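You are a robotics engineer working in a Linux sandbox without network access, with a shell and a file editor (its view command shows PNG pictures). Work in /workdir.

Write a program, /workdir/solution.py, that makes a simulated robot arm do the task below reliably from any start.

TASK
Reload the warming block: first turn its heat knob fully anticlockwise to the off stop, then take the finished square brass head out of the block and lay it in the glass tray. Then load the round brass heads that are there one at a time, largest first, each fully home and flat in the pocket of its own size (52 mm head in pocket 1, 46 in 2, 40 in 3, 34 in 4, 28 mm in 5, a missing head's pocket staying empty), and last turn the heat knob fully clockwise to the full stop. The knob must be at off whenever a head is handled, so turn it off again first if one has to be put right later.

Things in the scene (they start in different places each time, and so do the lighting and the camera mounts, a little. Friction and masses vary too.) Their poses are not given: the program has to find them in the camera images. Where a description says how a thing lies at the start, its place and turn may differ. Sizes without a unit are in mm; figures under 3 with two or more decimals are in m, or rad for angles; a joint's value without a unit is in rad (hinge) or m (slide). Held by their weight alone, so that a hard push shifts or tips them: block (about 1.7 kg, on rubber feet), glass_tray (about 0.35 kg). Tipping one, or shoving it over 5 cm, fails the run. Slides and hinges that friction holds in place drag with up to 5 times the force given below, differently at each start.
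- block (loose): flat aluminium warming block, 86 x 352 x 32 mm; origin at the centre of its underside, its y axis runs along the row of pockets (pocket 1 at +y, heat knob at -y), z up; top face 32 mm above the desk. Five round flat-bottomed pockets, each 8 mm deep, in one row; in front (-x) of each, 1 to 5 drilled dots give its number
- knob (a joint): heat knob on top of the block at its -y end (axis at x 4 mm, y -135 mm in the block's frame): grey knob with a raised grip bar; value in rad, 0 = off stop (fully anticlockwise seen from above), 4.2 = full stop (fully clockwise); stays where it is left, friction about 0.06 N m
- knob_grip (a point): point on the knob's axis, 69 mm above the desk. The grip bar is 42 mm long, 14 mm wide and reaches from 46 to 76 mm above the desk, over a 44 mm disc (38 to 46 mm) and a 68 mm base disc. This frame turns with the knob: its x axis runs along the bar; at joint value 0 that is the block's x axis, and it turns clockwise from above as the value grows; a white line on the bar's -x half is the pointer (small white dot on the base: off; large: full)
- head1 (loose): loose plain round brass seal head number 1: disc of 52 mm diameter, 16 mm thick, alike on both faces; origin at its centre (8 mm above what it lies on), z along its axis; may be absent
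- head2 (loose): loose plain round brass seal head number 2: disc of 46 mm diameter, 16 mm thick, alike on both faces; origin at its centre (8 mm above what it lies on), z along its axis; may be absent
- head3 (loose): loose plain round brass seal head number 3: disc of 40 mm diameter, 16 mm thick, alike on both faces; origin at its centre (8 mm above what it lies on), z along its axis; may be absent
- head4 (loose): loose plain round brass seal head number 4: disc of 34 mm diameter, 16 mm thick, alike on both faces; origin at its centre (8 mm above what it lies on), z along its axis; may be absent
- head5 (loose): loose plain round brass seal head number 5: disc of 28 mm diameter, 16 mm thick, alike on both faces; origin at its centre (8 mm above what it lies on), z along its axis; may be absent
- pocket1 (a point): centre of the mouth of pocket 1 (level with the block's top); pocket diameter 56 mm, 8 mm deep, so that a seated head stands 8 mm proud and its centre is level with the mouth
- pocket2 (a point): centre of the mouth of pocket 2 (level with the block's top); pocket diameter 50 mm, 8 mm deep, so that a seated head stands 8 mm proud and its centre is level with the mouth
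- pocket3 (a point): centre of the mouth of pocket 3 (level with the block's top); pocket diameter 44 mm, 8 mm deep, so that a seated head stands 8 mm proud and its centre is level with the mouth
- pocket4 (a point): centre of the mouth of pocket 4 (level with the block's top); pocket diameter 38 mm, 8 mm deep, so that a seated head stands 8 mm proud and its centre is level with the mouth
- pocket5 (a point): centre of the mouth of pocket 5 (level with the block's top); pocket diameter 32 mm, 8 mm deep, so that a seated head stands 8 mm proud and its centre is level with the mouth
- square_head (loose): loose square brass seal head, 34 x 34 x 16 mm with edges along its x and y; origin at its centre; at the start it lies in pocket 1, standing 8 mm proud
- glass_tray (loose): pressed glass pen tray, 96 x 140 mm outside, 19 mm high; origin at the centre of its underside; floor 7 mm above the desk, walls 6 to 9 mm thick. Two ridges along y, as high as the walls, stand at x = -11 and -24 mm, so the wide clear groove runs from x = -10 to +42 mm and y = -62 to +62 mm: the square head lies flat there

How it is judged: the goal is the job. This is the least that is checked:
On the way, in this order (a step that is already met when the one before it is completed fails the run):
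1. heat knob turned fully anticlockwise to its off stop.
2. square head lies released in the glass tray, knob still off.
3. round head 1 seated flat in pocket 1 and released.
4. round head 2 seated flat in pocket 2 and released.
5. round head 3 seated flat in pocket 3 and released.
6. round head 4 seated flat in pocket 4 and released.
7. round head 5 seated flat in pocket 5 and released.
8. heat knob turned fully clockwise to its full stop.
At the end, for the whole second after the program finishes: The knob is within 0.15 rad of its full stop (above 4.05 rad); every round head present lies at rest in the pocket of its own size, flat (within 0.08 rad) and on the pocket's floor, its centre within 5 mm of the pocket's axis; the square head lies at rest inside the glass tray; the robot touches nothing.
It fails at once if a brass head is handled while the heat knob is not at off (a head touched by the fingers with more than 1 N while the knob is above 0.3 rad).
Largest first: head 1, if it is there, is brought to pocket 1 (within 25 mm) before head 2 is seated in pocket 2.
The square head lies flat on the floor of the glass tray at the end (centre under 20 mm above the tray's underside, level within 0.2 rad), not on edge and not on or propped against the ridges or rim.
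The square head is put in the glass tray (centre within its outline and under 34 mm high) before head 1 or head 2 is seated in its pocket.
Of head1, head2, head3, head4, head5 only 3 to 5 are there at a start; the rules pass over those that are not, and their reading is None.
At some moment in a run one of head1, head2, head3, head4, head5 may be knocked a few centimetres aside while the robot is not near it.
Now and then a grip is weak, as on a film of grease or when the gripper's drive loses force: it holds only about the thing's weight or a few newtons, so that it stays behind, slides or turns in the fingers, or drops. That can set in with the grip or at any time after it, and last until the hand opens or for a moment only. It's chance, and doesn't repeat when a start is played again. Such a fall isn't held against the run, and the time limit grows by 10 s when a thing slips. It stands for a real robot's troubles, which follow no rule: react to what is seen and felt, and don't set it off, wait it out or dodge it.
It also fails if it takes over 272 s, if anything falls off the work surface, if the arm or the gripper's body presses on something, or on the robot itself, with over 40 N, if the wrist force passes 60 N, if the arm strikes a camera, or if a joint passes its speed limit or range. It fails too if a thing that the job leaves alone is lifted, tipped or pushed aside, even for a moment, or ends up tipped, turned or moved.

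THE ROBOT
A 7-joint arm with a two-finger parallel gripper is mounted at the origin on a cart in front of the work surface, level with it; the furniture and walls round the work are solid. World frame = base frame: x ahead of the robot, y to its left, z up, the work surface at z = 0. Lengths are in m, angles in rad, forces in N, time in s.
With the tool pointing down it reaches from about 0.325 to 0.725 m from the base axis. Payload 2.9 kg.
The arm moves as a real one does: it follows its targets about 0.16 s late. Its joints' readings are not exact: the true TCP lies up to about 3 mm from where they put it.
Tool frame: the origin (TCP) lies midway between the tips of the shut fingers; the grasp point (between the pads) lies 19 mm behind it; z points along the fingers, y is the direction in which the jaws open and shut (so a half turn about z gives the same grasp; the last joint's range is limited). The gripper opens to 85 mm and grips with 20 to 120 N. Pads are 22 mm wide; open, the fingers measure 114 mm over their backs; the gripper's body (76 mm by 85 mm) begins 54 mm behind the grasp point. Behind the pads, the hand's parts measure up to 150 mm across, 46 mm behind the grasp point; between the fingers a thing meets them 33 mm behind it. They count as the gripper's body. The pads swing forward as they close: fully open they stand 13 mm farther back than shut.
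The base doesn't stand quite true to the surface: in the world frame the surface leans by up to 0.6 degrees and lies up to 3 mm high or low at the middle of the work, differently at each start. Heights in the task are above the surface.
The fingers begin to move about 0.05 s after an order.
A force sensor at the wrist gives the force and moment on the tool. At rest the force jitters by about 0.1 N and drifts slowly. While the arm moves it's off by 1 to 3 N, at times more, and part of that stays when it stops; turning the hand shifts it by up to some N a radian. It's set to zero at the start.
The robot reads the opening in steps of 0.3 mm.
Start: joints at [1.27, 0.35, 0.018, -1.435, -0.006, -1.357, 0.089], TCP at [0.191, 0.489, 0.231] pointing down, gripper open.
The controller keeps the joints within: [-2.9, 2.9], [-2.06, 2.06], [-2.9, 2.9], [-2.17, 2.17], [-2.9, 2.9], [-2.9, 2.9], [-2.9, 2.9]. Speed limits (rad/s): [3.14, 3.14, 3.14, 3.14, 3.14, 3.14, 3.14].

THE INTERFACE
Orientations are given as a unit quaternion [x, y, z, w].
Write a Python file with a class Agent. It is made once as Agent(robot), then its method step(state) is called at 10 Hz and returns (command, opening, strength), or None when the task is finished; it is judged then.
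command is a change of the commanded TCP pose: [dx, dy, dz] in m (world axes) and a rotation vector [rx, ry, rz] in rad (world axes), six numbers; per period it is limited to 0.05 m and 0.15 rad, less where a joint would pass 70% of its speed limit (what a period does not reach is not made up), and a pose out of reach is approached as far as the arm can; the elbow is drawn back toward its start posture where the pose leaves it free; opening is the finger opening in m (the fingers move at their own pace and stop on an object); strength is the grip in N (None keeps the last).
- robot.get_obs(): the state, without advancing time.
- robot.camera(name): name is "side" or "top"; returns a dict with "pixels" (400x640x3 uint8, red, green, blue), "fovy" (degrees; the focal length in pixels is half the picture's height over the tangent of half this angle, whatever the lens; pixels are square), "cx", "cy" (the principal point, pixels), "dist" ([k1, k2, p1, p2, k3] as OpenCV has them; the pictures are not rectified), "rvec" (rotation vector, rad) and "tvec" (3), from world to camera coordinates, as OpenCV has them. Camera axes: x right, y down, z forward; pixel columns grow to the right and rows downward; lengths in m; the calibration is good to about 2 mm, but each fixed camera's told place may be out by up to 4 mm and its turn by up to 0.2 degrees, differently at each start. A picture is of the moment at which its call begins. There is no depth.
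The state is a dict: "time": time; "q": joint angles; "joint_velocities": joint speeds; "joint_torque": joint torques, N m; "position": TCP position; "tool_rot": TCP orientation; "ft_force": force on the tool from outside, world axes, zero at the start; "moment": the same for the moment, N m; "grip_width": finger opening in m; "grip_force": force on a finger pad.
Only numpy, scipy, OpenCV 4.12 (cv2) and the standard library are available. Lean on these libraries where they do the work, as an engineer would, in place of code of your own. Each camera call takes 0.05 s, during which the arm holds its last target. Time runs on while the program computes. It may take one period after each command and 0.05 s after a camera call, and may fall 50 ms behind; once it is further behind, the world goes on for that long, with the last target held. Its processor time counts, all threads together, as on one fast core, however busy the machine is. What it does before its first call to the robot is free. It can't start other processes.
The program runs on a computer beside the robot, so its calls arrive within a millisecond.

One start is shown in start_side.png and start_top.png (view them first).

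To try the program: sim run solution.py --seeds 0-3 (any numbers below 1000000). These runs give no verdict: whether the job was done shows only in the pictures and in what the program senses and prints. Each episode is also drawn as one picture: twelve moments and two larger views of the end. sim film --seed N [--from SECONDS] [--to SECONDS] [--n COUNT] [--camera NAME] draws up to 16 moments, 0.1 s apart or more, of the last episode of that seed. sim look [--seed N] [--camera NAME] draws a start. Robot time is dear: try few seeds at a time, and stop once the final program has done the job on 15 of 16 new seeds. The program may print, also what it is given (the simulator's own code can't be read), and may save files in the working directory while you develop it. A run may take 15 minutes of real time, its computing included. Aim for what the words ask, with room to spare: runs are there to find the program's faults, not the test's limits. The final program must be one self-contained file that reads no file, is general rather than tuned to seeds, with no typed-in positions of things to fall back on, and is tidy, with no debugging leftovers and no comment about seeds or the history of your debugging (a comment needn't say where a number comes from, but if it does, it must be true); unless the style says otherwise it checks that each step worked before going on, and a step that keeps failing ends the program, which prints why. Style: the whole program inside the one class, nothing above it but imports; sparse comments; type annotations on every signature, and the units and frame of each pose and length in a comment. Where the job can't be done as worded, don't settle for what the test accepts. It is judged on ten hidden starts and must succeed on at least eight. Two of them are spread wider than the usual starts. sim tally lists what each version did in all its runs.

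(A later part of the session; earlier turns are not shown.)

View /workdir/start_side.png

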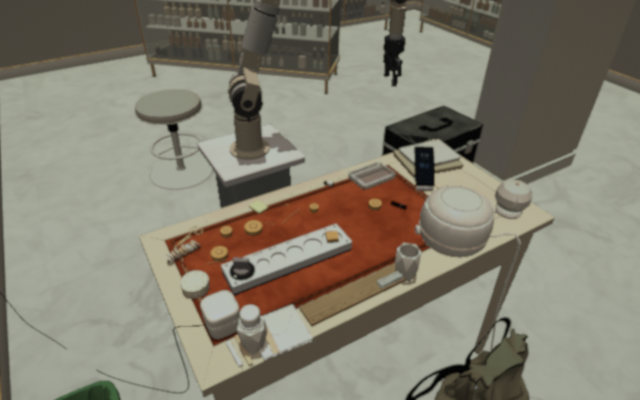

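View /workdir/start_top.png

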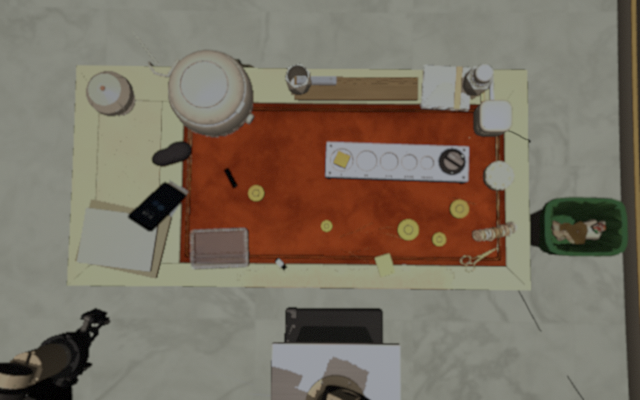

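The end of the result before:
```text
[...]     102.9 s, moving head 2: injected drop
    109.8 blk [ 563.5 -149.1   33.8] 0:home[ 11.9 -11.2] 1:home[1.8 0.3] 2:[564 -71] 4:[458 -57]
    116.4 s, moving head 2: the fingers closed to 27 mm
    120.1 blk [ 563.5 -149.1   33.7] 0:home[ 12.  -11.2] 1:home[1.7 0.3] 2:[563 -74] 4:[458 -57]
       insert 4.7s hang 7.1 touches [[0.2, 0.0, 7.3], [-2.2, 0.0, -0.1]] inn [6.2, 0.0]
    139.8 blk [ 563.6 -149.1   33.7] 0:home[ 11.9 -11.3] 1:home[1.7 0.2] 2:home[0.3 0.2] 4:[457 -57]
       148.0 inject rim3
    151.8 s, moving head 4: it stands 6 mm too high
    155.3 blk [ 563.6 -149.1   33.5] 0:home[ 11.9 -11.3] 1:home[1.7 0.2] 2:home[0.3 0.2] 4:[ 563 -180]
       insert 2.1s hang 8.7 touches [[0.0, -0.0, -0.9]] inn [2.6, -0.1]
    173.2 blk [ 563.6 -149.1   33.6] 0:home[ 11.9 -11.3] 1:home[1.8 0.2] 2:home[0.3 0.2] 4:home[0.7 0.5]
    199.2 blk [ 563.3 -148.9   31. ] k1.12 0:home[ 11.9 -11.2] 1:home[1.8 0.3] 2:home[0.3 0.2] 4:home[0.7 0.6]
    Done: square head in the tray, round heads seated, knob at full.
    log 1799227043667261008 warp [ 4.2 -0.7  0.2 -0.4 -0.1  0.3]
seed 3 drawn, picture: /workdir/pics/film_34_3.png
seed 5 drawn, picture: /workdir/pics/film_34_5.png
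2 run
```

```bash
cd /workdir; cat > st2.py <<'E'
import pickle,glob,itertools,sys,numpy as np
for k in sys.argv[1:]:
    L=pickle.load(open(glob.glob(f'logs/*{k}.pkl')[0],'rb'))
    G=[(t,list(g)) for t,g in itertools.groupby(L,key=lambda l:l['tag'])]
    print(k,'slow',[(round(g[0]['time'],1),t[-16:],len(g)) for t,g in G if t.endswith(('rise','settle','lower')) and len(g)>13])
    print('   force',[(round(g[0]['time'],1),t[-22:],round(max(np.linalg.norm(l['ft_force']) for l in g))) for t,g in G if max(np.linalg.norm(l['ft_force']) for l in g)>17])
E
python3 st2.py 8372 1008 4021
```

```text
8372 slow []
   force [(30.6, 'recover/rise', 21), (39.8, 'ad/move_head/pick/wait', 22), (40.2, 'e_head/move_head/carry', 22), (44.6, 'd/release/release/wait', 17), (71.3, 'ad/move_head/pick/wait', 21), (71.7, 'e_head/move_head/carry', 18), (117.5, 'ad/move_head/pick/wait', 25), (118.0, 'r/release/release/wait', 27), (161.7, 'ad/move_head/pick/wait', 24), (162.1, 'r/release/release/wait', 24)]
1008 slow []
   force [(30.6, 'recover/rise', 21), (39.6, 'ad/move_head/pick/wait', 25), (40.0, 'e_head/move_head/carry', 24), (71.3, 'ad/move_head/pick/wait', 32), (71.7, 'r/release/release/wait', 33), (82.0, 'ad/move_head/pick/wait', 25), (82.4, 'e_head/move_head/carry', 18), (116.0, 'ad/move_head/pick/wait', 30), (116.4, 'r/release/release/wait', 29), (127.2, 'ad/move_head/pick/wait', 25), (127.5, 'e_head/move_head/carry', 22)]
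4021 slow [(74.2, 'move_head/rise', 25), (92.7, 'sert/insert/rise', 25), (105.9, 'move_head/rise', 25), (142.1, 'sert/insert/rise', 25), (150.0, 'move_head/rise', 21)]
   force [(29.5, 'd/release/release/wait', 19), (115.7, 'move_head/pick/rise', 19), (177.0, 'turn_knob/wait', 18)]
```

```bash
cd /workdir; python3 - <<'E'
exec(open('ed.py').read())
between("    def turn_knob(","    def grip_bar",'''    def turn_knob(self, stop: float) -> Motion:
        way = -1.0 if stop else 1.0  # sense in which the tool's yaw runs
        if self.knob_stop is None:
            value = self.read_knob()
            to_go = (way * (value - stop) + 0.1) % np.pi - 0.1  # the nearer of the two readings the bar allows
        else:
            value, to_go = self.knob_stop, self.KNOB_FULL
        self.knob_stop = None
        bar = self.block[2] - value
        centre = self.to_arm(self.place(self.block, self.KNOB))
        level = self.desk_z(centre)
        azimuth = np.arctan2(centre[1], centre[0])
        track: list[np.ndarray] = []  # planar poses of the tool on the bar, arm frame
        for _ in range(3):
            yaw = max(self.like_yaws(bar, centre),
                      key=lambda a: min(2.5 - way * (a - azimuth), to_go + 0.3) - 0.05 * abs(a - self.yaw))
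            self.opening, self.strength = 0.044, 25.0
            yield from self.move([*centre, level + (0.095 if track else self.TRAVEL)], yaw)
            yield from self.move([*centre, level + 0.088], speed=0.15)
            yield from self.settle(0.002)
            yield from self.lower(level + self.KNOB_GRIP, 0.04)
            yield from self.settle(0.002)
            at_stop = yield from self.twist(way, yaw + way * to_go, track)
            bar, centre = self.tool_yaw(), self.tcp()[:2]
            to_go = (to_go - way * (bar - yaw) + 0.2) % np.pi - 0.2
            self.opening = 0.044
            yield from self.wait(0.3)
            yield from self.move([*centre, level + 0.095], speed=0.15)
            if at_stop:
                break
            yield from self.settle(0.008, axes=[2])
        else:
            raise self.Retry("no stop was felt")
        yield from self.look()
        if abs(self.wrap(self.read_knob() - stop, np.pi)) > 0.17:
            raise self.Retry("the knob isn't seen at its stop")
        self.knob_stop = stop

        # All through the turn the knob's axis lay midway between the pads.
        axis = self.place(self.block, self.KNOB)
        for x, y, yaw in track[::max(1, len(track) // 5)]:
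            across = self.turn(yaw)[:, 1]
            self.learn(across @ self.basis(axis), across @ ((x, y) - axis))

''')
rep("True at the stop, False at the wrist's limit.","True at the stop; False at the wrist's limit or well past stop_yaw.")
rep('''                if abs(self.wrap(stop_yaw - yaw, np.pi)) > 0.2:  # the bar looks alike every half turn
''','''                if way * (stop_yaw - yaw) > 0.1:
''')
rep('''            if way * (self.yaw - stop_yaw) > 0.35:
                raise self.Retry("no stop was felt")
''','')
rep('''            if -way * self.state["q"][6] + abs(self.yaw - yaw) > 2.65:
''','''            ahead = way * (stop_yaw - self.yaw)
            if ahead < -0.3 or -way * self.state["q"][6] + abs(self.yaw - yaw) > 2.65:
''')
rep('''                return False
            ahead = way * (stop_yaw - self.yaw)
''','''                return False
''')
rep('"""Knob value (rad): the one whose drawing, freely shaded, fits the picture best."""','"""Knob value (rad) up to a half turn: the one whose drawing, freely shaded, fits the picture best."""')
rep("values = np.linspace(0.0, self.KNOB_FULL, 106)","values = np.linspace(0.0, np.pi, 90, endpoint=False)")
between("            pointer = np.all(","            model = np","""            lines = [np.all(np.abs(grid @ self.turn(-value) + (x, 0)) < (0.009, 0.0015), axis=-1) for x in (-0.011, 0.011)]
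            parts = [np.ones_like(base), (base > 0.034) & ~whole, (disc < 0.022) & ~whole, whole & ~bar[-1], bar[-1], *lines]
""")
between("    def move_head(","    def topple",'''    def move_head(self, number: int) -> Motion:
        head = self.heads[number]
        if head is None:
            yield from self.topple(number)
            raise self.Retry("it stood on its edge and was pushed over")
        top = yield from self.feel_top(number, head)
        proud = top - self.desk_z(self.tcp()[:2]) - head["top"]
        if number != self.SQUARE and self.seen_home(number) and abs(proud) < 0.0025:
            yield from self.confirm(number)
            return
        grip = yield from self.pick(number, head, top, tilted=proud > 0.003 and self.over_hollow(number, head["xy"]))
        left = yield from self.put(number, grip)
        yield from self.confirm(number)

        # The head lay midway between the pads, and kept its place along them.
        seen, picked = self.heads[number]["xy"], grip["pose"]
        along, across = self.turn(left[2]).T
        first = self.turn(picked[2])[:, 0]
        for row, value in ((across @ self.basis(seen), across @ (left[:2] - seen)),
                           (along @ self.basis(seen) - first @ self.basis(head["xy"]),
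                            along @ (left[:2] - seen) - first @ (picked[:2] - head["xy"]))):
            if not grip["tilted"] and abs(row @ self.warp - value) < 0.004:
                self.learn(row, value)

    def confirm(self, number: int) -> Motion:
        self.home.add(number)
        yield from self.rise(0.001)
        yield from self.look()
        if number not in self.home:
            raise self.Retry("it isn't seen in its place")

''')
between("    def pick(","    def carry(",'''    def feel_top(self, number: int, head: dict) -> Motion:
        """Touch the head with shut fingers, turned ready to grip; returns its top's height (m, arm frame)."""
        spot = self.to_arm(head["xy"])
        expected = self.desk_z(spot) + head["top"]
        prefer = self.tray[2] if self.in_tray(head["xy"]) else self.block[2] + np.pi / 2
        yaw = self.like_yaws(self.clear_yaw(number, head["xy"], prefer, head["yaw"]), spot)[0]
        self.opening, self.strength = 0.0, 40.0
        yield from self.move([*spot, self.TRAVEL], yaw)
        flat_on_desk = head["top"] == self.THICK and head["rough"] < 0.0008
        yield from self.move([*spot, expected + (0.011 if flat_on_desk else 0.022)], speed=0.18)
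        top, _ = yield from self.touch(expected - 0.011)
        return top

    def pick(self, number: int, head: dict, top: float, tilted: bool) -> Motion:
        """Grip the upper half of the head under the fingers, or as low as its hollow allows if it lies tilted.

        Returns the tool's planar pose (arm frame) and, in the tool frame (m), how far the head's
        centre lies along the pads and how far its underside hangs below the TCP.
        """
        size, spot = self.SIZE[number], self.to_arm(head["xy"])
        tips, bottom = top - self.BITE, top - self.THICK
        if tilted:
            brim = self.TRAY_TOP if self.in_tray(head["xy"]) else self.BLOCK_TOP
            tips, bottom = self.desk_z(spot) + np.array([brim + 0.002, head["top"] - self.THICK])
        yield from self.rise(0.001)
        self.opening = size + 0.018
        yield from self.wait(0.4)
        yield from self.settle(0.002)
        yield from self.lower(tips - self.swing(size), 0.025)
        yield from self.settle(0.001, axes=[2])
        self.opening = 0.0
        yield from self.wait(0.2)
        tcp, yaw = self.tcp(), self.tool_yaw()
        yield from self.wait(0.2)
        width = self.state["grip_width"]
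        if not -0.0045 < width - size < 0.006:  # gripping at the tips bends the fingers a little
            raise self.Retry(f"the fingers closed to {width * 1e3:.0f} mm")
        self.holding = min(width, size - 0.001)
        if not self.desk:
            self.desk.append(np.append(spot, top - head["top"]))
        return {"pose": np.append(tcp[:2], yaw), "off_centre": self.turn(yaw)[:, 0] @ (spot - tcp[:2]),
                "hang": tcp[2] - bottom, "tilted": tilted}

    def put(self, number: int, grip: dict) -> Motion:
        """Lay the held head in its place and feel that it lies flat; returns the tool's planar pose at release."""
        if number == self.SQUARE:
            target = self.place(self.tray, (self.GROOVE_X, -0.008 * np.sign(self.tray[1])))
            floor, yaw = self.TRAY_FLOOR, self.tray[2]
        else:
            target = self.pocket(number)
            floor, yaw = self.BLOCK_TOP - self.POCKET_DEPTH, self.clear_yaw(number, target, self.block[2] + np.pi / 2)
        yaw = self.like_yaws(yaw, target)[0]
        spot = self.to_arm(target) - self.turn(yaw)[:, 0] * grip["off_centre"]
        level = self.desk_z(spot)
        rest = level + floor + grip["hang"]  # m, arm frame: TCP height with the head on the floor
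        yield from self.carry(spot, yaw, grip["hang"])
        if number == self.SQUARE:
            yield from self.move([*spot, rest + 0.022], speed=0.15)
            yield from self.touch(rest - 0.018, gate=(rest + 0.016, 0.002))
        else:
            yield from self.insert(spot, rest, grip["hang"])
        yield from self.wait(0.2)
        left, floor_error = np.append(self.tcp()[:2], self.tool_yaw()), self.tcp()[2] - rest
        yield from self.release()

        expected = level + floor + self.THICK
        yield from self.rise(0.002)
        yield from self.move([*left[:2], expected + 0.014], speed=0.06)
        yield from self.settle(0.003, axes=[2])
        self.opening = 0.0
        yield from self.wait(0.2)
        top, _ = yield from self.touch(expected - 0.009)
        proud = top - expected
        desk_higher_here = number == self.SQUARE and proud < 0.007 and abs(proud - floor_error) < 0.002
        if proud > 0.003 and not desk_higher_here:
            raise self.Retry(f"it stands {proud * 1e3:.0f} mm too high")
        self.desk.append(np.append(left[:2], level + proud))
        return left

''')
rep('''    def basis(''','''    def over_hollow(self, number: int, xy: np.ndarray) -> bool:
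        """Whether a head at xy (picture frame) can have tipped into the tray or an empty pocket."""
        return self.in_tray(xy) or any(
            n not in self.home and self.SIZE[n] >= self.SIZE[number]
            and np.linalg.norm(xy - self.pocket(n)) < self.SIZE[n] / 2 for n in self.POCKET_Y)

    def basis(''')
rep('''    TRAY_FLOOR = 0.007  # m above the desk
''','''    TRAY_FLOOR = 0.007  # m above the desk
    TRAY_TOP = 0.019  # m above the desk
''')
rep(''', "rough": rough, "plain": rough < 0.0008}''',''', "rough": rough}''')
rep('''                yield from self.touch(-0.01, speed=0.02)''','''                yield from self.touch(-0.01, speed=0.015)''')
save()
E
sed -i "s/s.opening=.06; yield/s.holding=None; s.opening=.06; yield/; s/s.opening=.07; yield/s.holding=None; s.opening=.07; yield/" inj2.py
sed -i "s/,'inn',\[float(x) for x in s.inn\]/,'inn',[float(x) for x in getattr(s,'inn',[])]/" dbg_tail.py; cat solution.py dbg_tail.py > dbg.py
python3 - <<'E'
import pickle,glob,numpy as np
from solution import Agent
from vt import load
class R:
    def camera(s,n): return s.c
r=R(); out=[]
for s in range(24):
    r.c=load(s)['top'][0]; v=Agent(r); v.survey(); out.append(round(v.read_knob(),2))
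print(out)
for f in sorted(glob.glob('logs/*.pics')):
    P=pickle.load(open(f,'rb')); r.c=P[0][1]; v=Agent(r); v.survey(); o=[]
    for t,c in (P[1],P[-1]):
        r.c=c; v.shoot(); v.block=v.fit_block(v.block); v.match_heads(); o.append(round(v.read_knob(),2))
    print(f[-9:],o,[v.find_upright(x) for x in (.052,.04,.028)],[n for n,h in v.heads.items() if h is None])
E
cat dbg.py inj2.py > t.py; sim run t.py --seeds 16,20
```

```text
[1.15, 2.06, 2.2, 2.44, 1.57, 1.99, 1.54, 2.27, 2.9, 2.93, 2.2, 1.61, 1.29, 2.23, 1.12, 1.54, 2.83, 1.99, 1.33, 1.99, 2.44, 1.33, 2.09, 1.57]
6512.pics [3.11, 3.11] [array([ 0.462     , -0.214     , -1.57079633]), None, None] [1]
6300.pics [3.11, 3.11] [None, None, None] []
6498.pics [3.11, 1.12] [None, None, None] []
4021.pics [0.03, 1.05] [None, None, None] []
2591.pics [0.0, 1.08] [None, None, None] []
1008.pics [3.11, 1.12] [None, None, None] []
8372.pics [0.0, 1.12] [None, None, None] []
seed 16: ran (172.05 s, 1.35 s of it while the program computed)
  peaks (forces smoothed over 0.04 s; joint_speed as a share of its limit): {'wrist_N': 42.77, 'joint_speed': 0.53}
  printed:
    0.0 blk [607.2  51.4 -41.9] k2.83 0:[613 187] 2:[ 474 -290] 3:[466 -20] 4:[ 462 -122]
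    23.3 blk [607.2  51.4 -42. ] k0.00 0:[613 187] 2:[ 474 -290] 3:[466 -20] 4:[ 462 -122]
       33.1 inject dropsq
    33.4 s, moving the square head: injected drop
    35.7 blk [607.2  51.4 -42. ] k0.00 0:None 2:[ 474 -290] 3:[466 -20] 4:[ 462 -122]
    41.8 s, moving the square head: it stood on its edge and was pushed over
    44.0 blk [607.2  51.4 -41.9] k0.00 0:[380 282] 2:[ 474 -290] 3:[466 -20] 4:[ 462 -122]
    59.7 blk [607.2  51.4 -42. ] 0:home[14.1 -7.7] 2:[ 474 -290] 3:[466 -20] 4:[ 462 -122]
       70.4 inject rim1
    74.6 s, moving head 2: it stands 7 mm too high
    77.6 blk [607.2  51.4 -41.8] 0:home[14.2 -7.7] 2:[612 129] 3:[466 -20] 4:[ 462 -122]
       insert 2.3s hang 7.8 touches [[0.0, 0.5, -0.2]] inn [3.0, -1.3, -0.2, -0.1, -0.1, 0.2, -0.2, 1.4]
    94.4 blk [607.2  51.4 -41.8] 0:home[14.  -7.7] 2:home[0.3 2. ] 3:[466 -20] 4:[ 462 -122]
       102.3 inject drop2
    102.6 s, moving head 3: injected drop
    105.4 blk [607.2  51.4 -41.8] 0:home[14.1 -7.6] 2:home[0.3 2. ] 3:[609  71] 4:[ 462 -122]
    113.3 blk [607.2  51.4 -41.8] 0:home[14.1 -7.7] 2:home[0.3 2. ] 3:home[0.8 1.1] 4:[ 462 -122]
       122.2 inject rim3
    126.2 s, moving head 4: it stands 7 mm too high
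    129.2 blk [607.2  51.4 -42. ] 0:home[14.1 -7.7] 2:home[0.3 2. ] 3:home[0.8 1.2] 4:[606  21]
       insert 1.9s hang 9.3 touches [[0.0, 0.0, 0.1]] inn []
    145.4 blk [607.2  51.4 -41.9] 0:home[14.1 -7.7] 2:home[0.3 2. ] 3:home[0.8 1.2] 4:home[-1.7 -0.3]
    170.4 blk [607.1  51.4 -42.9] k1.08 0:home[14.1 -7.7] 2:home[0.3 2. ] 3:home[0.8 1.1] 4:home[-1.7 -0.4]
    Done: square head in the tray, round heads seated, knob at full.
    log 1799227347345540448 warp [ 2.5 -0.3  0.6  3.7  0.2 -0.2]
seed 20: ran (182.97 s, 1.37 s of it while the program computed)
  peaks (forces smoothed over 0.04 s; joint_speed as a share of its limit): {'wrist_N': 29.09, 'joint_speed': 0.49}
  printed:
    0.0 blk [664.1 -21.1 -76.8] k2.44 0:[675 116] 3:[ 374 -291] 4:[ 456 -246] 5:[565 120]
    17.1 blk [664.1 -21.1 -76.7] k0.00 0:[675 116] 3:[ 374 -291] 4:[ 456 -246] 5:[565 120]
       27.3 inject dropsq
    27.6 s, moving the square head: injected drop
    29.9 blk [664.1 -21.1 -76.8] k0.03 0:[365 250] 3:[ 374 -291] 4:[ 456 -246] 5:[565 121]
    46.2 blk [664.1 -21.  -76.6] 0:home[14.6 -9.2] 3:[ 374 -291] 4:[ 456 -246] 5:[565 120]
       56.2 inject rim1
    59.9 s, moving head 3: it stands 7 mm too high
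    63.1 blk [664.1 -21.1 -76.9] 0:home[14.6 -9.2] 3:[667   0] 4:[ 456 -246] 5:[565 120]
       insert 2.1s hang 8.8 touches [[0.0, 0.1, -0.1]] inn [-3.5, 1.6, 0.2, 0.1, 0.1, 0.1, 1.3, 2.2]
    80.1 blk [664.1 -21.1 -76.8] 0:home[14.4 -9.2] 3:home[-1.3  1.9] 4:[ 456 -246] 5:[565 120]
    87.7 s, moving head 4: it slipped from the fingers
    91.7 blk [664.1 -21.1 -76.6] 0:home[14.6 -9.3] 3:home[-1.1  1.8] 4:[ 448 -246] 5:[565 120]
       101.4 inject drop2
    101.7 s, moving head 4: injected drop
    104.8 blk [664.1 -21.1 -76.6] 0:home[14.5 -9.3] 3:home[-1.2  1.8] 4:[660 -52] 5:[565 120]
       insert 2.0s hang 9.5 touches [[0.0, 0.0, -0.1]] inn []
    121.9 blk [664.1 -21.1 -76.5] 0:home[14.5 -9.3] 3:home[-1.2  1.8] 4:home[-1.8  0.4] 5:[565 120]
       131.1 inject rim3
    134.8 s, moving head 5: it stands 8 mm too high
    138.3 blk [664.1 -21.1 -76.8] 0:home[14.5 -9.2] 3:home[-1.2  1.8] 4:home[-1.8  0.3] 5:[657 -96]
       insert 2.2s hang 9.9 touches [[0.0, -0.1, -0.1]] inn []
    156.1 blk [664.1 -21.  -76.5] 0:home[14.5 -9.2] 3:home[-1.2  1.8] 4:home[-1.8  0.3] 5:home[-1.8  0.2]
    181.2 blk [663.8 -21.  -79.1] k1.08 0:home[14.5 -9.3] 3:home[-1.1  1.8] 4:home[-1.6  0.4] 5:home[-1.7  0.3]
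    Done: square head in the tray, round heads seated, knob at full.
    log 1799227347194478483 warp [ 1.9 -0.4  0.6  5.6 -0.2  0.4]
seed 16 drawn, picture: /workdir/pics/film_36_16.png
seed 20 drawn, picture: /workdir/pics/film_36_20.png
2 run
```

```bash
cd /workdir; python3 st2.py 0448 8483; sim film --seed 16 --from 33 --to 50 --n 12 --camera side
```

```text
0448 slow [(37.0, 'ead/topple/lower', 25)]
   force [(49.8, 'ad/move_head/pick/wait', 42), (50.2, 'ad/move_head/put/carry', 42), (163.5, 'turn_knob/twist', 17)]
8483 slow []
   force [(35.8, 'ad/move_head/pick/wait', 28), (36.2, 'ad/move_head/put/carry', 28)]
picture: /workdir/pics/part_0_16.png
```

```bash
cd /workdir; python3 pl.py 0448 47 50.8 | cut -c1-150; python3 pl.py 8483 34.8 36.5 | cut -c1-150
python3 - <<'E'
import pickle,glob,cv2,numpy as np
from solution import Agent
class R:
    def camera(s,n): return s.c
r=R(); T=[]
for k in ('0448','8483'):
    P=pickle.load(open(glob.glob(f'/workdir/logs/*{k}.pics')[0],'rb')); r.c=P[0][1]; v=Agent(r); v.survey()
    for t,c in P[2:5]:
        r.c=c; v.shoot(); T.append(v.rectify(v.tray,.023,(.06,.08),.0004)[::-1,::-1,::-1]**.45*220)
cv2.imwrite('/workdir/m.png',np.vstack([np.hstack(T[:3]),np.hstack(T[3:])]).clip(0,255).astype(np.uint8))
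E
```

View /workdir/m.png

```text
47.1 el_top/touch/touch p[382.3 286.0  32.4] e[-0.0  0.1  3.0] y1.61 F[0.1 0.2 0.5] M[-0.7 -0.5  1.9] w0 0.0 g0
47.2 el_top/touch/touch p[382.4 286.0  31.3] e[-0.0  0.1  3.0] y1.61 F[0.3 0.2 0.4] M[ 1.8 -2.3  0.8] w0 0.0 g0
47.3 el_top/touch/touch p[382.4 285.9  30.1] e[-0.0  0.0  3.0] y1.61 F[0.0 0.1 0.2] M[-2.6 -0.6  1.5] w0 0.0 g0
47.4 el_top/touch/touch p[382.4 285.9  28.8] e[0.0 0.0 3.0] y1.61 F[0.1 0.2 0.3] M[-0.8 -0.5  0.2] w0 0.0 g0
47.5 el_top/touch/touch p[382.4 285.9  27.7] e[0.0 0.0 3.0] y1.61 F[ 0.0 -0.2  0.3] M[ 0.5 -0.1  0.2] w0 0.0 g0
47.6 el_top/touch/touch p[382.4 285.9  26.5] e[0.0 0.0 3.0] y1.61 F[-0.1  0.1  0.2] M[-1.3 -1.6  0.3] w0 0.0 g0
47.7 el_top/touch/touch p[382.4 285.9  25.3] e[ 0.0 -0.0  3.0] y1.61 F[ 0.1  0.1 -0.0] M[ 0.9 -1.1  0.7] w0 0.0 g0
47.8 el_top/touch/touch p[382.4 285.9  24.1] e[0.0 0.0 3.0] y1.61 F[-0.0 -0.2  0.0] M[-0.4  0.5 -1.8] w0 0.0 g0
47.9 ove_head/pick/rise p[382.6 286.0  23.4] e[ 0.2  0.1 -3.5] y1.61 F[-1.8 -0.8  8.4] M[-14.2  32.0  -0.2] w0 0.0 g4
48.0 ove_head/pick/rise p[382.8 286.1  23.4] e[ 0.4  0.2 -5.0] y1.61 F[-2.0 -1.1 10.7] M[-19.4  35.1  -1.3] w0 0.0 g5
48.1 ove_head/pick/rise p[382.9 286.2  23.4] e[ 0.5  0.3 -5.5] y1.61 F[-0.5  0.1  8.7] M[1.3 5.7 0.5] w0 0.0 g4
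48.2 ove_head/pick/rise p[382.8 286.1  23.5] e[ 0.4  0.3 -6.0] y1.61 F[0.6 0.5 2.1] M[  6.1 -12.8   0.0] w0 -0.0 g1
48.3 ove_head/pick/rise p[381.3 285.1  24.2] e[-1.1 -0.8 -5.7] y1.61 F[-0.2 -0.1  0.2] M[-0.9 -0.9  0.0] w0 0.0 g0
48.4 ove_head/pick/wait p[381.2 284.9  25.9] e[-1.2 -1.0 -4.0] y1.61 F[ 0.1 -0.1  0.3] M[ 0.2 -0.4 -1.3] w52 0.0 g0
48.5 ove_head/pick/wait p[381.2 284.8  27.3] e[-1.2 -1.1 -2.6] y1.61 F[-0.0 -0.1  0.2] M[-0.2 -2.3  0.2] w52 5.9 g0
48.6 ove_head/pick/wait p[381.2 284.8  28.2] e[-1.2 -1.1 -1.7] y1.61 F[-0.1  0.1  0.5] M[-1.1 -1.0  0.9] w52 20.8 g0
48.7 ove_head/pick/wait p[381.3 284.8  28.7] e[-1.1 -1.0 -1.2] y1.61 F[ 0.1 -0.2  0.4] M[-0.6 -1.1  0.3] w52 35.6 g0
48.8 e_head/pick/settle p[381.6 285.1  29.1] e[-0.8 -0.8 -0.8] y1.61 F[-0.0 -0.2  0.6] M[-0.3 -2.2  0.8] w52 50.5 g0
48.9 ve_head/pick/lower p[382.1 285.5  29.5] e[-0.3 -0.3  2.1] y1.61 F[-0.2 -0.1  0.4] M[ 0.8 -0.2 -0.3] w52 52.0 g0
49.0 ve_head/pick/lower p[382.1 285.6  29.6] e[-0.3 -0.3  4.7] y1.61 F[-0.2 -0.2  0.2] M[-1.0  1.5 -1.1] w52 52.0 g0
49.1 ve_head/pick/lower p[382.1 285.8  29.5] e[-0.2 -0.1  7.1] y1.61 F[-0.2 -0.3  0.4] M[-2.2  0.4 -0.2] w52 52.0 g0
49.2 ve_head/pick/lower p[383.5 287.0  29.4] e[1.1 1.1 9.5] y1.61 F[-0.1  0.3  0.6] M[-1.2  0.2  0.9] w52 52.0 g0
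49.3 ve_head/pick/lower p[384.5 287.9  27.3] e[2.1 2.0 9.9] y1.61 F[-0.1  0.4  0.1] M[-1.1  0.3  0.0] w52 52.0 g0
49.4 ve_head/pick/lower p[384.5 287.9  24.0] e[2.1 2.0 8.2] y1.61 F[ 0.2 -0.1 -0.1] M[-1.9 -0.9 -0.4] w52 52.0 g0
49.5 ve_head/pick/lower p[383.7 287.1  20.5] e[1.3 1.2 4.7] y1.61 F[-0.4 -0.1 -0.0] M[-1.4  0.8  0.0] w52 52.0 g0
49.6 ve_head/pick/lower p[383.1 286.5  17.9] e[0.7 0.7 2.1] y1.61 F[-0.1  0.2 -0.1] M[ 1.6  1.3 -0.6] w52 52.0 g0
49.7 e_head/pick/settle p[382.8 286.3  16.7] e[0.4 0.4 0.9] y1.61 F[-0.4  0.2  0.1] M[-0.8  0.1 -0.7] w52 52.0 g0
49.8 ove_head/pick/wait p[382.6 286.2  16.2] e[0.2 0.3 0.4] y1.61 F[-0.3  0.2  0.0] M[0.5 0.9 0.2] w0 52.0 g0
49.9 ove_head/pick/wait p[382.2 286.2  16.8] e[-0.2  0.3  1.0] y1.61 F[-6.0 -1.1 18.2] M[-24.0 117.7  -0.4] w0 46.3 g9
50.0 ove_head/pick/wait p[381.0 287.6  17.9] e[-1.4  1.7  2.1] y1.61 F[-8.5 -5.6 37.8] M[-112.7  207.3   -0.3] w0 32.7 g49
50.1 ove_head/pick/wait p[381.3 287.7  17.9] e[-1.0  1.8  2.1] y1.61 F[-6.2 -1.8 41.4] M[-41.0 188.4  -1.1] w0 32.7 g52
50.2 ove_head/put/carry p[381.3 287.7  17.9] e[-1.1  1.8 -3.5] y1.61 F[-6.4 -2.2 41.5] M[-50.3 192.0  -2.3] w0 32.7 g52
50.3 ove_head/put/carry p[381.3 287.7  18.0] e[-1.1  1.8 -4.9] y1.61 F[-5.5 -2.5 35.1] M[-55.9 160.4  -1.9] w0 32.7 g50
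50.4 ove_head/put/carry p[381.3 287.6  18.5] e[-1.1  1.7 -5.9] y1.61 F[-0.1 -0.2 16.5] M[-0.1 25.3 -1.4] w0 32.7 g43
50.5 ove_head/put/carry p[381.3 287.6  18.7] e[-1.1  1.7 -7.2] y1.61 F[1.6 0.1 6.6] M[  3.6 -23.0   0.7] w0 32.4 g40
50.6 ove_head/put/carry p[380.3 286.3  19.0] e[-2.1  0.4 -7.4] y1.61 F[ 1.1  0.9 -1.2] M[  9.6 -14.9  -1.0] w0 32.4 g40
50.7 ove_head/put/carry p[379.5 285.1  20.5] e[-2.9 -0.8 -6.4] y1.61 F[ 0.7  0.3 -1.9] M[  2.2 -14.5  -1.7] w0 32.4 g40
50.8 ove_head/put/carry p[379.8 284.6  22.5] e[-2.6 -1.3 -4.9] y1.61 F[-0.3  0.1 -1.5] M[1.1 1.1 1.0] w0 32.4 g40
34.8 e_head/pick/settle p[365.9 254.4  26.4] e[-0.3 -0.2 -0.4] y1.92 F[ 0.1 -0.1  0.4] M[-0.8  0.4 -0.8] w52 50.5 g0
34.9 ve_head/pick/lower p[366.1 254.5  26.6] e[-0.1 -0.1  2.3] y1.92 F[-0.1 -0.4  0.4] M[ 0.3 -1.3 -0.9] w52 52.0 g0
35.0 ve_head/pick/lower p[366.0 254.5  26.6] e[-0.1 -0.1  4.8] y1.92 F[-0.1 -0.3  0.4] M[-1.7 -0.4 -0.6] w52 52.0 g0
35.1 ve_head/pick/lower p[366.1 254.6  26.6] e[-0.1  0.0  7.3] y1.92 F[-0.3 -0.5  0.5] M[-1.6  1.2 -0.9] w52 52.0 g0
35.2 ve_head/pick/lower p[367.4 255.8  26.1] e[1.2 1.2 9.3] y1.92 F[ 0.0 -0.3  0.7] M[-1.2 -0.3 -0.0] w52 52.0 g0
35.3 ve_head/pick/lower p[368.1 256.4  23.6] e[2.0 1.8 9.3] y1.92 F[ 0.0 -0.2  0.8] M[-0.7 -0.2 -1.3] w52 52.0 g0
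35.4 ve_head/pick/lower p[368.6 256.8  20.6] e[2.4 2.2 7.9] y1.92 F[0.6 0.1 0.2] M[-0.2 -2.6  0.8] w52 52.0 g0
35.5 ve_head/pick/lower p[367.6 255.9  17.2] e[1.4 1.4 4.5] y1.92 F[-0.4 -0.1  0.4] M[-2.4 -1.0  1.3] w52 52.0 g0
35.6 ve_head/pick/lower p[367.0 255.4  14.7] e[0.8 0.8 2.0] y1.92 F[0.3 0.1 0.1] M[-2.2  0.0 -0.1] w52 52.0 g0
35.7 e_head/pick/settle p[366.7 255.0  13.5] e[0.5 0.4 0.8] y1.92 F[ 0.5 -0.3  0.3] M[-2.1 -1.0 -0.6] w52 52.0 g0
35.8 ove_head/pick/wait p[366.5 254.8  13.1] e[0.4 0.2 0.4] y1.92 F[ 0.2 -0.2  0.6] M[-1.9 -1.3 -0.8] w0 52.0 g0
35.9 ove_head/pick/wait p[367.8 255.2  13.7] e[1.6 0.6 1.0] y1.92 F[ 1.3  1.3 14.3] M[ 27.7 -34.8   3.5] w0 46.3 g7
36.0 ove_head/pick/wait p[370.9 256.2  15.1] e[4.8 1.6 2.4] y1.92 F[-1.9  0.6 24.0] M[ 16.3   9.9 -15.8] w0 32.7 g39
36.1 ove_head/pick/wait p[370.9 256.2  15.1] e[4.7 1.6 2.4] y1.92 F[ 0.0  1.2 28.3] M[ 29.4 -38.1 -18.5] w0 32.7 g39
36.2 ove_head/put/carry p[370.9 256.2  15.1] e[ 4.7  1.6 -3.5] y1.92 F[ 0.6  1.1 27.7] M[ 25.3 -46.2 -19.4] w0 32.7 g39
36.3 ove_head/put/carry p[370.9 256.2  15.1] e[ 4.7  1.6 -5.0] y1.92 F[ 0.9  1.1 26.2] M[ 24.4 -50.8 -17.4] w0 32.7 g38
36.4 ove_head/put/carry p[369.3 255.1  15.3] e[ 3.1  0.5 -6.3] y1.92 F[1.9 1.6 9.7] M[ 37.2 -61.5  -5.7] w0 32.4 g39
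```

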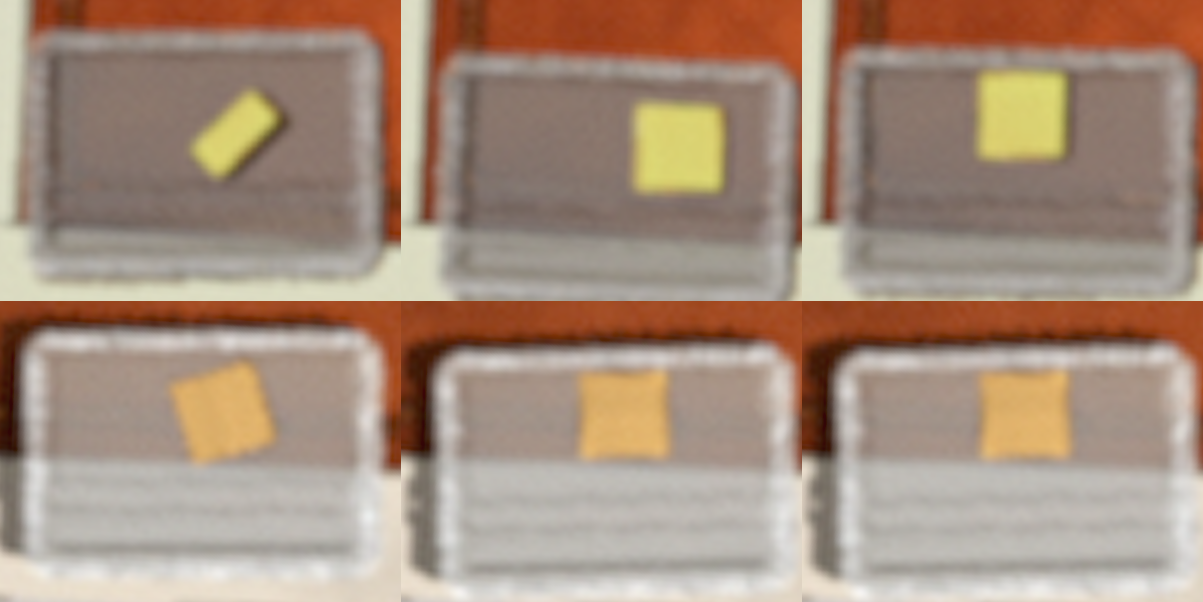

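```bash
cd /workdir; python3 - <<'E'
exec(open('ed.py').read())
rep("if number != self.SQUARE and self.seen_home(number) and abs(proud) < 0.0025:","if self.seen_home(number) and proud < 0.003:")
rep('''            yield from self.rise(0.004)
            yield from self.look()
''','''            yield from self.rise(0.004)
            yield from self.look()
            if self.SQUARE not in self.home:
                self.tray = self.find_tray()
''')
rep('''        self.opening = 0.0
        yield from self.wait(0.2)
        tcp, yaw = self.tcp(), self.tool_yaw()
        yield from self.wait(0.2)
''','''        zero = self.wrench()[2]
        for _ in range(30):
            if self.wrench()[2] - zero > 8:  # the pads swing forward as they close and have met something
                self.pos[2] += 0.0008
            elif self.opening > size + 0.003:
                self.opening -= 0.004
            else:
                break
            yield
        self.opening = 0.0
        yield from self.wait(0.1)
        tcp, yaw = self.tcp(), self.tool_yaw()
        yield from self.wait(0.2)
''')
rep('''        height = self.desk_z(spot) + 0.75 * size + self.on_block(pose[:2]) * self.BLOCK_TOP
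''','''        base = self.BLOCK_TOP if self.on_block(pose[:2]) else self.TRAY_FLOOR * self.in_tray(pose[:2])
        height = self.desk_z(spot) + base + 0.75 * size
''')
rep('''        low = high.copy() if self.on_block(xy) else high | (off_block < 0)
''','''        low = high.copy() if self.on_block(xy) else high | (off_block < 0)
        on_tray = self.local(self.tray, grid + xy)
        high &= np.any(np.abs(on_tray) > np.add(self.TRAY_HALF, 0.006), axis=-1)
        low &= np.any(np.abs(on_tray - (self.GROOVE_X, 0)) > self.GROOVE_HALF, axis=-1)
''')
rep('''middle of the wide groove
''','''middle of the wide groove
    GROOVE_HALF = (0.026, 0.062)  # m, tray frame
''')
rep('''            return bool(np.all(np.abs(self.local(self.tray, head["xy"]) - (self.GROOVE_X, 0)) < (0.0105, 0.046)))
''','''            room = np.subtract(self.GROOVE_HALF, self.SIZE[number] / 2 - 0.0015)
            return bool(np.all(np.abs(self.local(self.tray, head["xy"]) - (self.GROOVE_X, 0)) < room))
''')
save()
E
python3 - <<'E'
import pickle,glob,numpy as np
from solution import Agent
class R:
    def camera(s,n): return s.c
r=R()
for f in sorted(glob.glob('logs/*.pics'))[2:]:
    P=pickle.load(open(f,'rb')); r.c=P[0][1]; v=Agent(r); v.survey(); o=[v.tray]
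    for t,c in (P[2],P[3],P[-1]):
        r.c=c; v.shoot(); o.append(v.find_tray())
    print(f[-9:],np.round(np.array(o)*1e3).astype(int).tolist())
E
sim run dbg.py --seeds 100-103
```

```text
6498.pics [[414, 336, -95], [413, 336, -110], [413, 336, -110], [413, 336, -110]]
4021.pics [[349, 269, -70], [349, 269, -85], [349, 269, -70], [349, 269, -85]]
2591.pics [[361, 334, 0], [669, 50, -115], [803, 171, -25], [361, 334, 0]]
1008.pics [[447, 219, 100], [447, 217, 85], [440, 216, 55], [440, 216, 55]]
8372.pics [[376, 328, -40], [610, 83, 55], [610, 83, 55], [610, 83, 40]]
8483.pics [[350, 258, 40], [350, 259, 40], [343, 254, 55], [343, 254, 70]]
0448.pics [[378, 313, 55], [378, 313, 55], [366, 308, 15], [370, 310, 45]]
seed 100: ran (154.22 s, 1.57 s of it while the program computed)
  peaks (forces smoothed over 0.04 s; joint_speed as a share of its limit): {'wrist_N': 17.48, 'joint_speed': 0.49}
  printed:
    0.0 blk [570.7 -89.2 -47.3] k2.58 0:[577  48] 1:[466 -61] 2:[ 487 -370] 3:[ 456 -260] 4:[433 136] 5:[447  32]
    17.4 blk [570.7 -89.3 -47.4] k0.00 0:[577  48] 1:[466 -61] 2:[ 487 -370] 3:[ 456 -260] 4:[433 136] 5:[480  45]
    35.8 blk [570.7 -89.2 -47.3] 0:home[18.1 -9.6] 1:[466 -61] 2:[ 487 -370] 3:[ 456 -260] 4:[433 136] 5:[480  45]
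       insert 2.1s hang 6.2 touches [[0.0, -0.0, -0.1]] inn [-3.5, 2.0, 0.6, 0.2, 0.2, 0.3, 1.7, -0.2]
    53.0 blk [570.7 -89.2 -47.3] 0:home[18.  -9.6] 1:home[ 0.3 -0.3] 2:[ 487 -370] 3:[ 456 -260] 4:[433 136] 5:[480  45]
       insert 2.2s hang 5.6 touches [[-0.0, -0.0, 0.6]] inn [0.2, 0.3]
    73.1 blk [570.7 -89.2 -47.3] 0:home[18.1 -9.5] 1:home[ 0.3 -0.3] 2:home[0.9 0.5] 3:[ 456 -260] 4:[433 136] 5:[480  45]
       insert 2.1s hang 8.0 touches [[0.0, -0.0, -0.0]] inn [-0.8, 0.5]
    91.5 blk [570.7 -89.2 -47.4] 0:home[18.1 -9.5] 1:home[ 0.2 -0.3] 2:home[0.8 0.6] 3:home[0. 0.] 4:[433 136] 5:[480  45]
       insert 2.1s hang 8.8 touches [[0.0, -0.0, 0.0]] inn [-0.0, -0.1]
    109.1 blk [570.7 -89.2 -47.4] 0:home[18.1 -9.5] 1:home[ 0.3 -0.2] 2:home[0.8 0.6] 3:home[0.  0.1] 4:home[-0.1  0.5] 5:[480  45]
       insert 2.2s hang 9.1 touches [[0.0, -0.0, -0.0]] inn [-0.2, -0.5]
    127.4 blk [570.7 -89.2 -47.3] 0:home[18.1 -9.5] 1:home[ 0.3 -0.2] 2:home[0.9 0.6] 3:home[0.  0.1] 4:home[-0.1  0.4] 5:home[-0.1  0.1]
    152.6 blk [570.6 -89.2 -48.3] k1.05 0:home[18.1 -9.5] 1:home[ 0.3 -0.2] 2:home[0.9 0.6] 3:home[0.1 0.1] 4:home[-0.1  0.4] 5:home[-0.2  0.1]
    Done: square head in the tray, round heads seated, knob at full.
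    log 1799227601718193256 warp [ 2.8 -0.1 -0.4  6.5 -0.5  0.6]
seed 101: ran (138.76 s, 1.71 s of it while the program computed)
  peaks (forces smoothed over 0.04 s; joint_speed as a share of its limit): {'wrist_N': 15.97, 'joint_speed': 0.44}
  printed:
    0.0 blk [543.3 -26.5  97.1] k1.29 0:[529 110] 1:[427 119] 2:[ 475 -301] 3:[470 281] 4:[426 -41]
    13.3 blk [543.3 -26.5  97. ] k3.11 0:[529 110] 1:[427 119] 2:[ 475 -301] 3:[470 281] 4:[426 -41]
    31.8 blk [543.3 -26.5  97.1] 0:home[ 15.4 -10.7] 1:[427 119] 2:[ 441 -315] 3:[470 281] 4:[426 -41]
    38.8 s, moving head 1: it slipped from the fingers
    41.8 blk [543.3 -26.5  97.1] 0:home[ 15.3 -10.8] 1:[425 119] 2:[ 441 -315] 3:[470 281] 4:[426 -41]
       insert 2.2s hang 6.2 touches [[0.1, -0.0, 0.1]] inn [0.0, 0.0, -0.0, 0.0, 0.0, 0.1, 0.1, 2.8, 1.9]
    58.1 blk [543.3 -26.5  97.2] 0:home[ 15.4 -10.7] 1:home[ 0.2 -0.3] 2:[ 441 -315] 3:[470 281] 4:[426 -41]
       insert 2.9s hang 6.8 touches [[1.4, 0.3, 0.3]] inn [0.1, 0.3]
    77.8 blk [543.3 -26.5  97.2] 0:home[ 15.4 -10.7] 1:home[ 0.2 -0.2] 2:home[0.8 0.5] 3:[470 281] 4:[426 -41]
       insert 2.0s hang 8.1 touches [[-0.0, 0.0, 0.2]] inn [-0.6, -0.5]
    94.6 blk [543.2 -26.5  97.1] 0:home[ 15.4 -10.8] 1:home[ 0.3 -0.3] 2:home[0.7 0.6] 3:home[-0.6 -1. ] 4:[426 -41]
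       insert 2.3s hang 8.7 touches [[0.0, -0.0, 0.1]] inn [-0.7, 1.1]
    111.6 blk [543.2 -26.5  97. ] 0:home[ 15.4 -10.6] 1:home[ 0.2 -0.3] 2:home[0.8 0.5] 3:home[-0.6 -1. ] 4:home[-0.9  0.4]
    137.1 blk [543.3 -26.5  97.2] k1.08 0:home[ 15.3 -10.8] 1:home[ 0.3 -0.3] 2:home[0.8 0.5] 3:home[-0.6 -1. ] 4:home[-1.   0.4]
    Done: square head in the tray, round heads seated, knob at full.
    log 1799227601769980356 warp [ 0.8 -0.1  1.   0.9 -0.6  1.3]
seed 102: ran (115.19 s, 1.54 s of it while the program computed)
  peaks (forces smoothed over 0.04 s; joint_speed as a share of its limit): {'wrist_N': 16.5, 'joint_speed': 0.49}
  printed:
    0.0 blk [653.6   6.3  80.2] k2.65 0:[642 143] 1:[541 107] 2:[434 -49] 3:[ 485 -146]
    15.9 blk [653.5   6.3  79.5] k3.11 0:[642 143] 1:[541 107] 2:[467 -20] 3:[ 485 -146]
    34.7 blk [653.5   6.3  79.4] 0:home[17.9 -8.6] 1:[541 107] 2:[467 -20] 3:[ 485 -146]
       insert 2.2s hang 6.4 touches [[0.1, 0.0, 0.2]] inn [0.5, -1.8, -0.4, -0.2, -0.0, 0.2, 1.0, -0.6]
    52.0 blk [653.5   6.3  79.4] 0:home[17.9 -8.7] 1:home[ 0.6 -0.5] 2:[467 -20] 3:[ 485 -146]
       insert 2.2s hang 7.1 touches [[0.0, -0.0, -0.3]] inn [0.5, 0.6]
    69.6 blk [653.5   6.3  79.6] 0:home[17.9 -8.7] 1:home[ 0.5 -0.5] 2:home[ 0.6 -0. ] 3:[ 485 -146]
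       insert 2.1s hang 7.9 touches [[0.0, 0.0, -0.3]] inn [0.5, 0.0]
    87.9 blk [653.5   6.3  79.5] 0:home[17.9 -8.7] 1:home[ 0.5 -0.5] 2:home[ 0.5 -0. ] 3:home[ 0.2 -0.2]
    113.5 blk [653.3   6.3  78.2] k1.08 0:home[17.8 -8.6] 1:home[ 0.5 -0.5] 2:home[ 0.5 -0. ] 3:home[ 0.3 -0.2]
    Done: square head in the tray, round heads seated, knob at full.
    log 1799227601750483692 warp [-3.2 -0.5 -0.6 -2.3 -0.   0.7]
seed 103: ran (144.84 s, 1.64 s of it while the program computed)
  peaks (forces smoothed over 0.04 s; joint_speed as a share of its limit): {'wrist_N': 25.17, 'joint_speed': 0.48}
  printed:
    0.0 blk [ 558.9  -80.9 -133.1] k2.90 0:[576  55] 1:[464  23] 3:[413 184] 4:[ 431 -237] 5:[ 462 -142]
    27.1 blk [ 558.9  -80.9 -133.3] k0.00 0:[576  55] 1:[464  23] 3:[413 184] 4:[ 443 -274] 5:[ 462 -142]
    46.0 blk [ 558.9  -80.9 -133.2] 0:home[ 17.2 -10. ] 1:[464  23] 3:[413 184] 4:[ 443 -274] 5:[ 462 -142]
       insert 2.3s hang 6.2 touches [[0.0, -0.0, 0.1]] inn [-8.3, -0.2, 0.1, 0.0, -0.1, -0.1, 2.2, 0.5]
    63.1 blk [ 558.9  -80.9 -133.2] 0:home[ 17.2 -10. ] 1:home[ 0.2 -0.4] 3:[413 184] 4:[ 443 -274] 5:[ 462 -142]
       insert 2.0s hang 8.1 touches [[0.0, 0.0, -0.1]] inn [0.2, 0.4]
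    80.3 blk [ 558.9  -80.9 -133.4] 0:home[ 17.2 -10. ] 1:home[ 0.2 -0.4] 3:home[-0.  -0.6] 4:[ 443 -274] 5:[ 462 -142]
       insert 2.2s hang 8.5 touches [[0.0, -0.1, -0.1]] inn [-0.1, 0.6]
    99.2 blk [ 558.9  -80.9 -133.2] 0:home[ 17.1 -10. ] 1:home[ 0.2 -0.4] 3:home[-0.  -0.7] 4:home[-1.2 -0.4] 5:[ 462 -142]
       insert 2.2s hang 7.7 touches [[0.0, -0.0, 0.2]] inn [-1.2, 0.3]
    118.0 blk [ 558.9  -80.9 -133.3] 0:home[ 17.1 -10. ] 1:home[ 0.2 -0.4] 3:home[-0.  -0.6] 4:home[-1.1 -0.4] 5:home[-1.5  0.2]
    143.1 blk [ 558.6  -80.7 -135.7] k1.08 0:home[ 17.2 -10. ] 1:home[ 0.2 -0.4] 3:home[ 0.1 -0.8] 4:home[-1.2 -0.4] 5:home[-1.5 -0. ]
    Done: square head in the tray, round heads seated, knob at full.
    log 1799227601654736156 warp [ 1.2  0.2 -0.1 -7.4  0.5  1.4]
seed 100 drawn, picture: /workdir/pics/film_40_100.png
seed 101 drawn, picture: /workdir/pics/film_40_101.png
seed 102 drawn, picture: /workdir/pics/film_40_102.png
seed 103 drawn, picture: /workdir/pics/film_40_103.png
4 run
```

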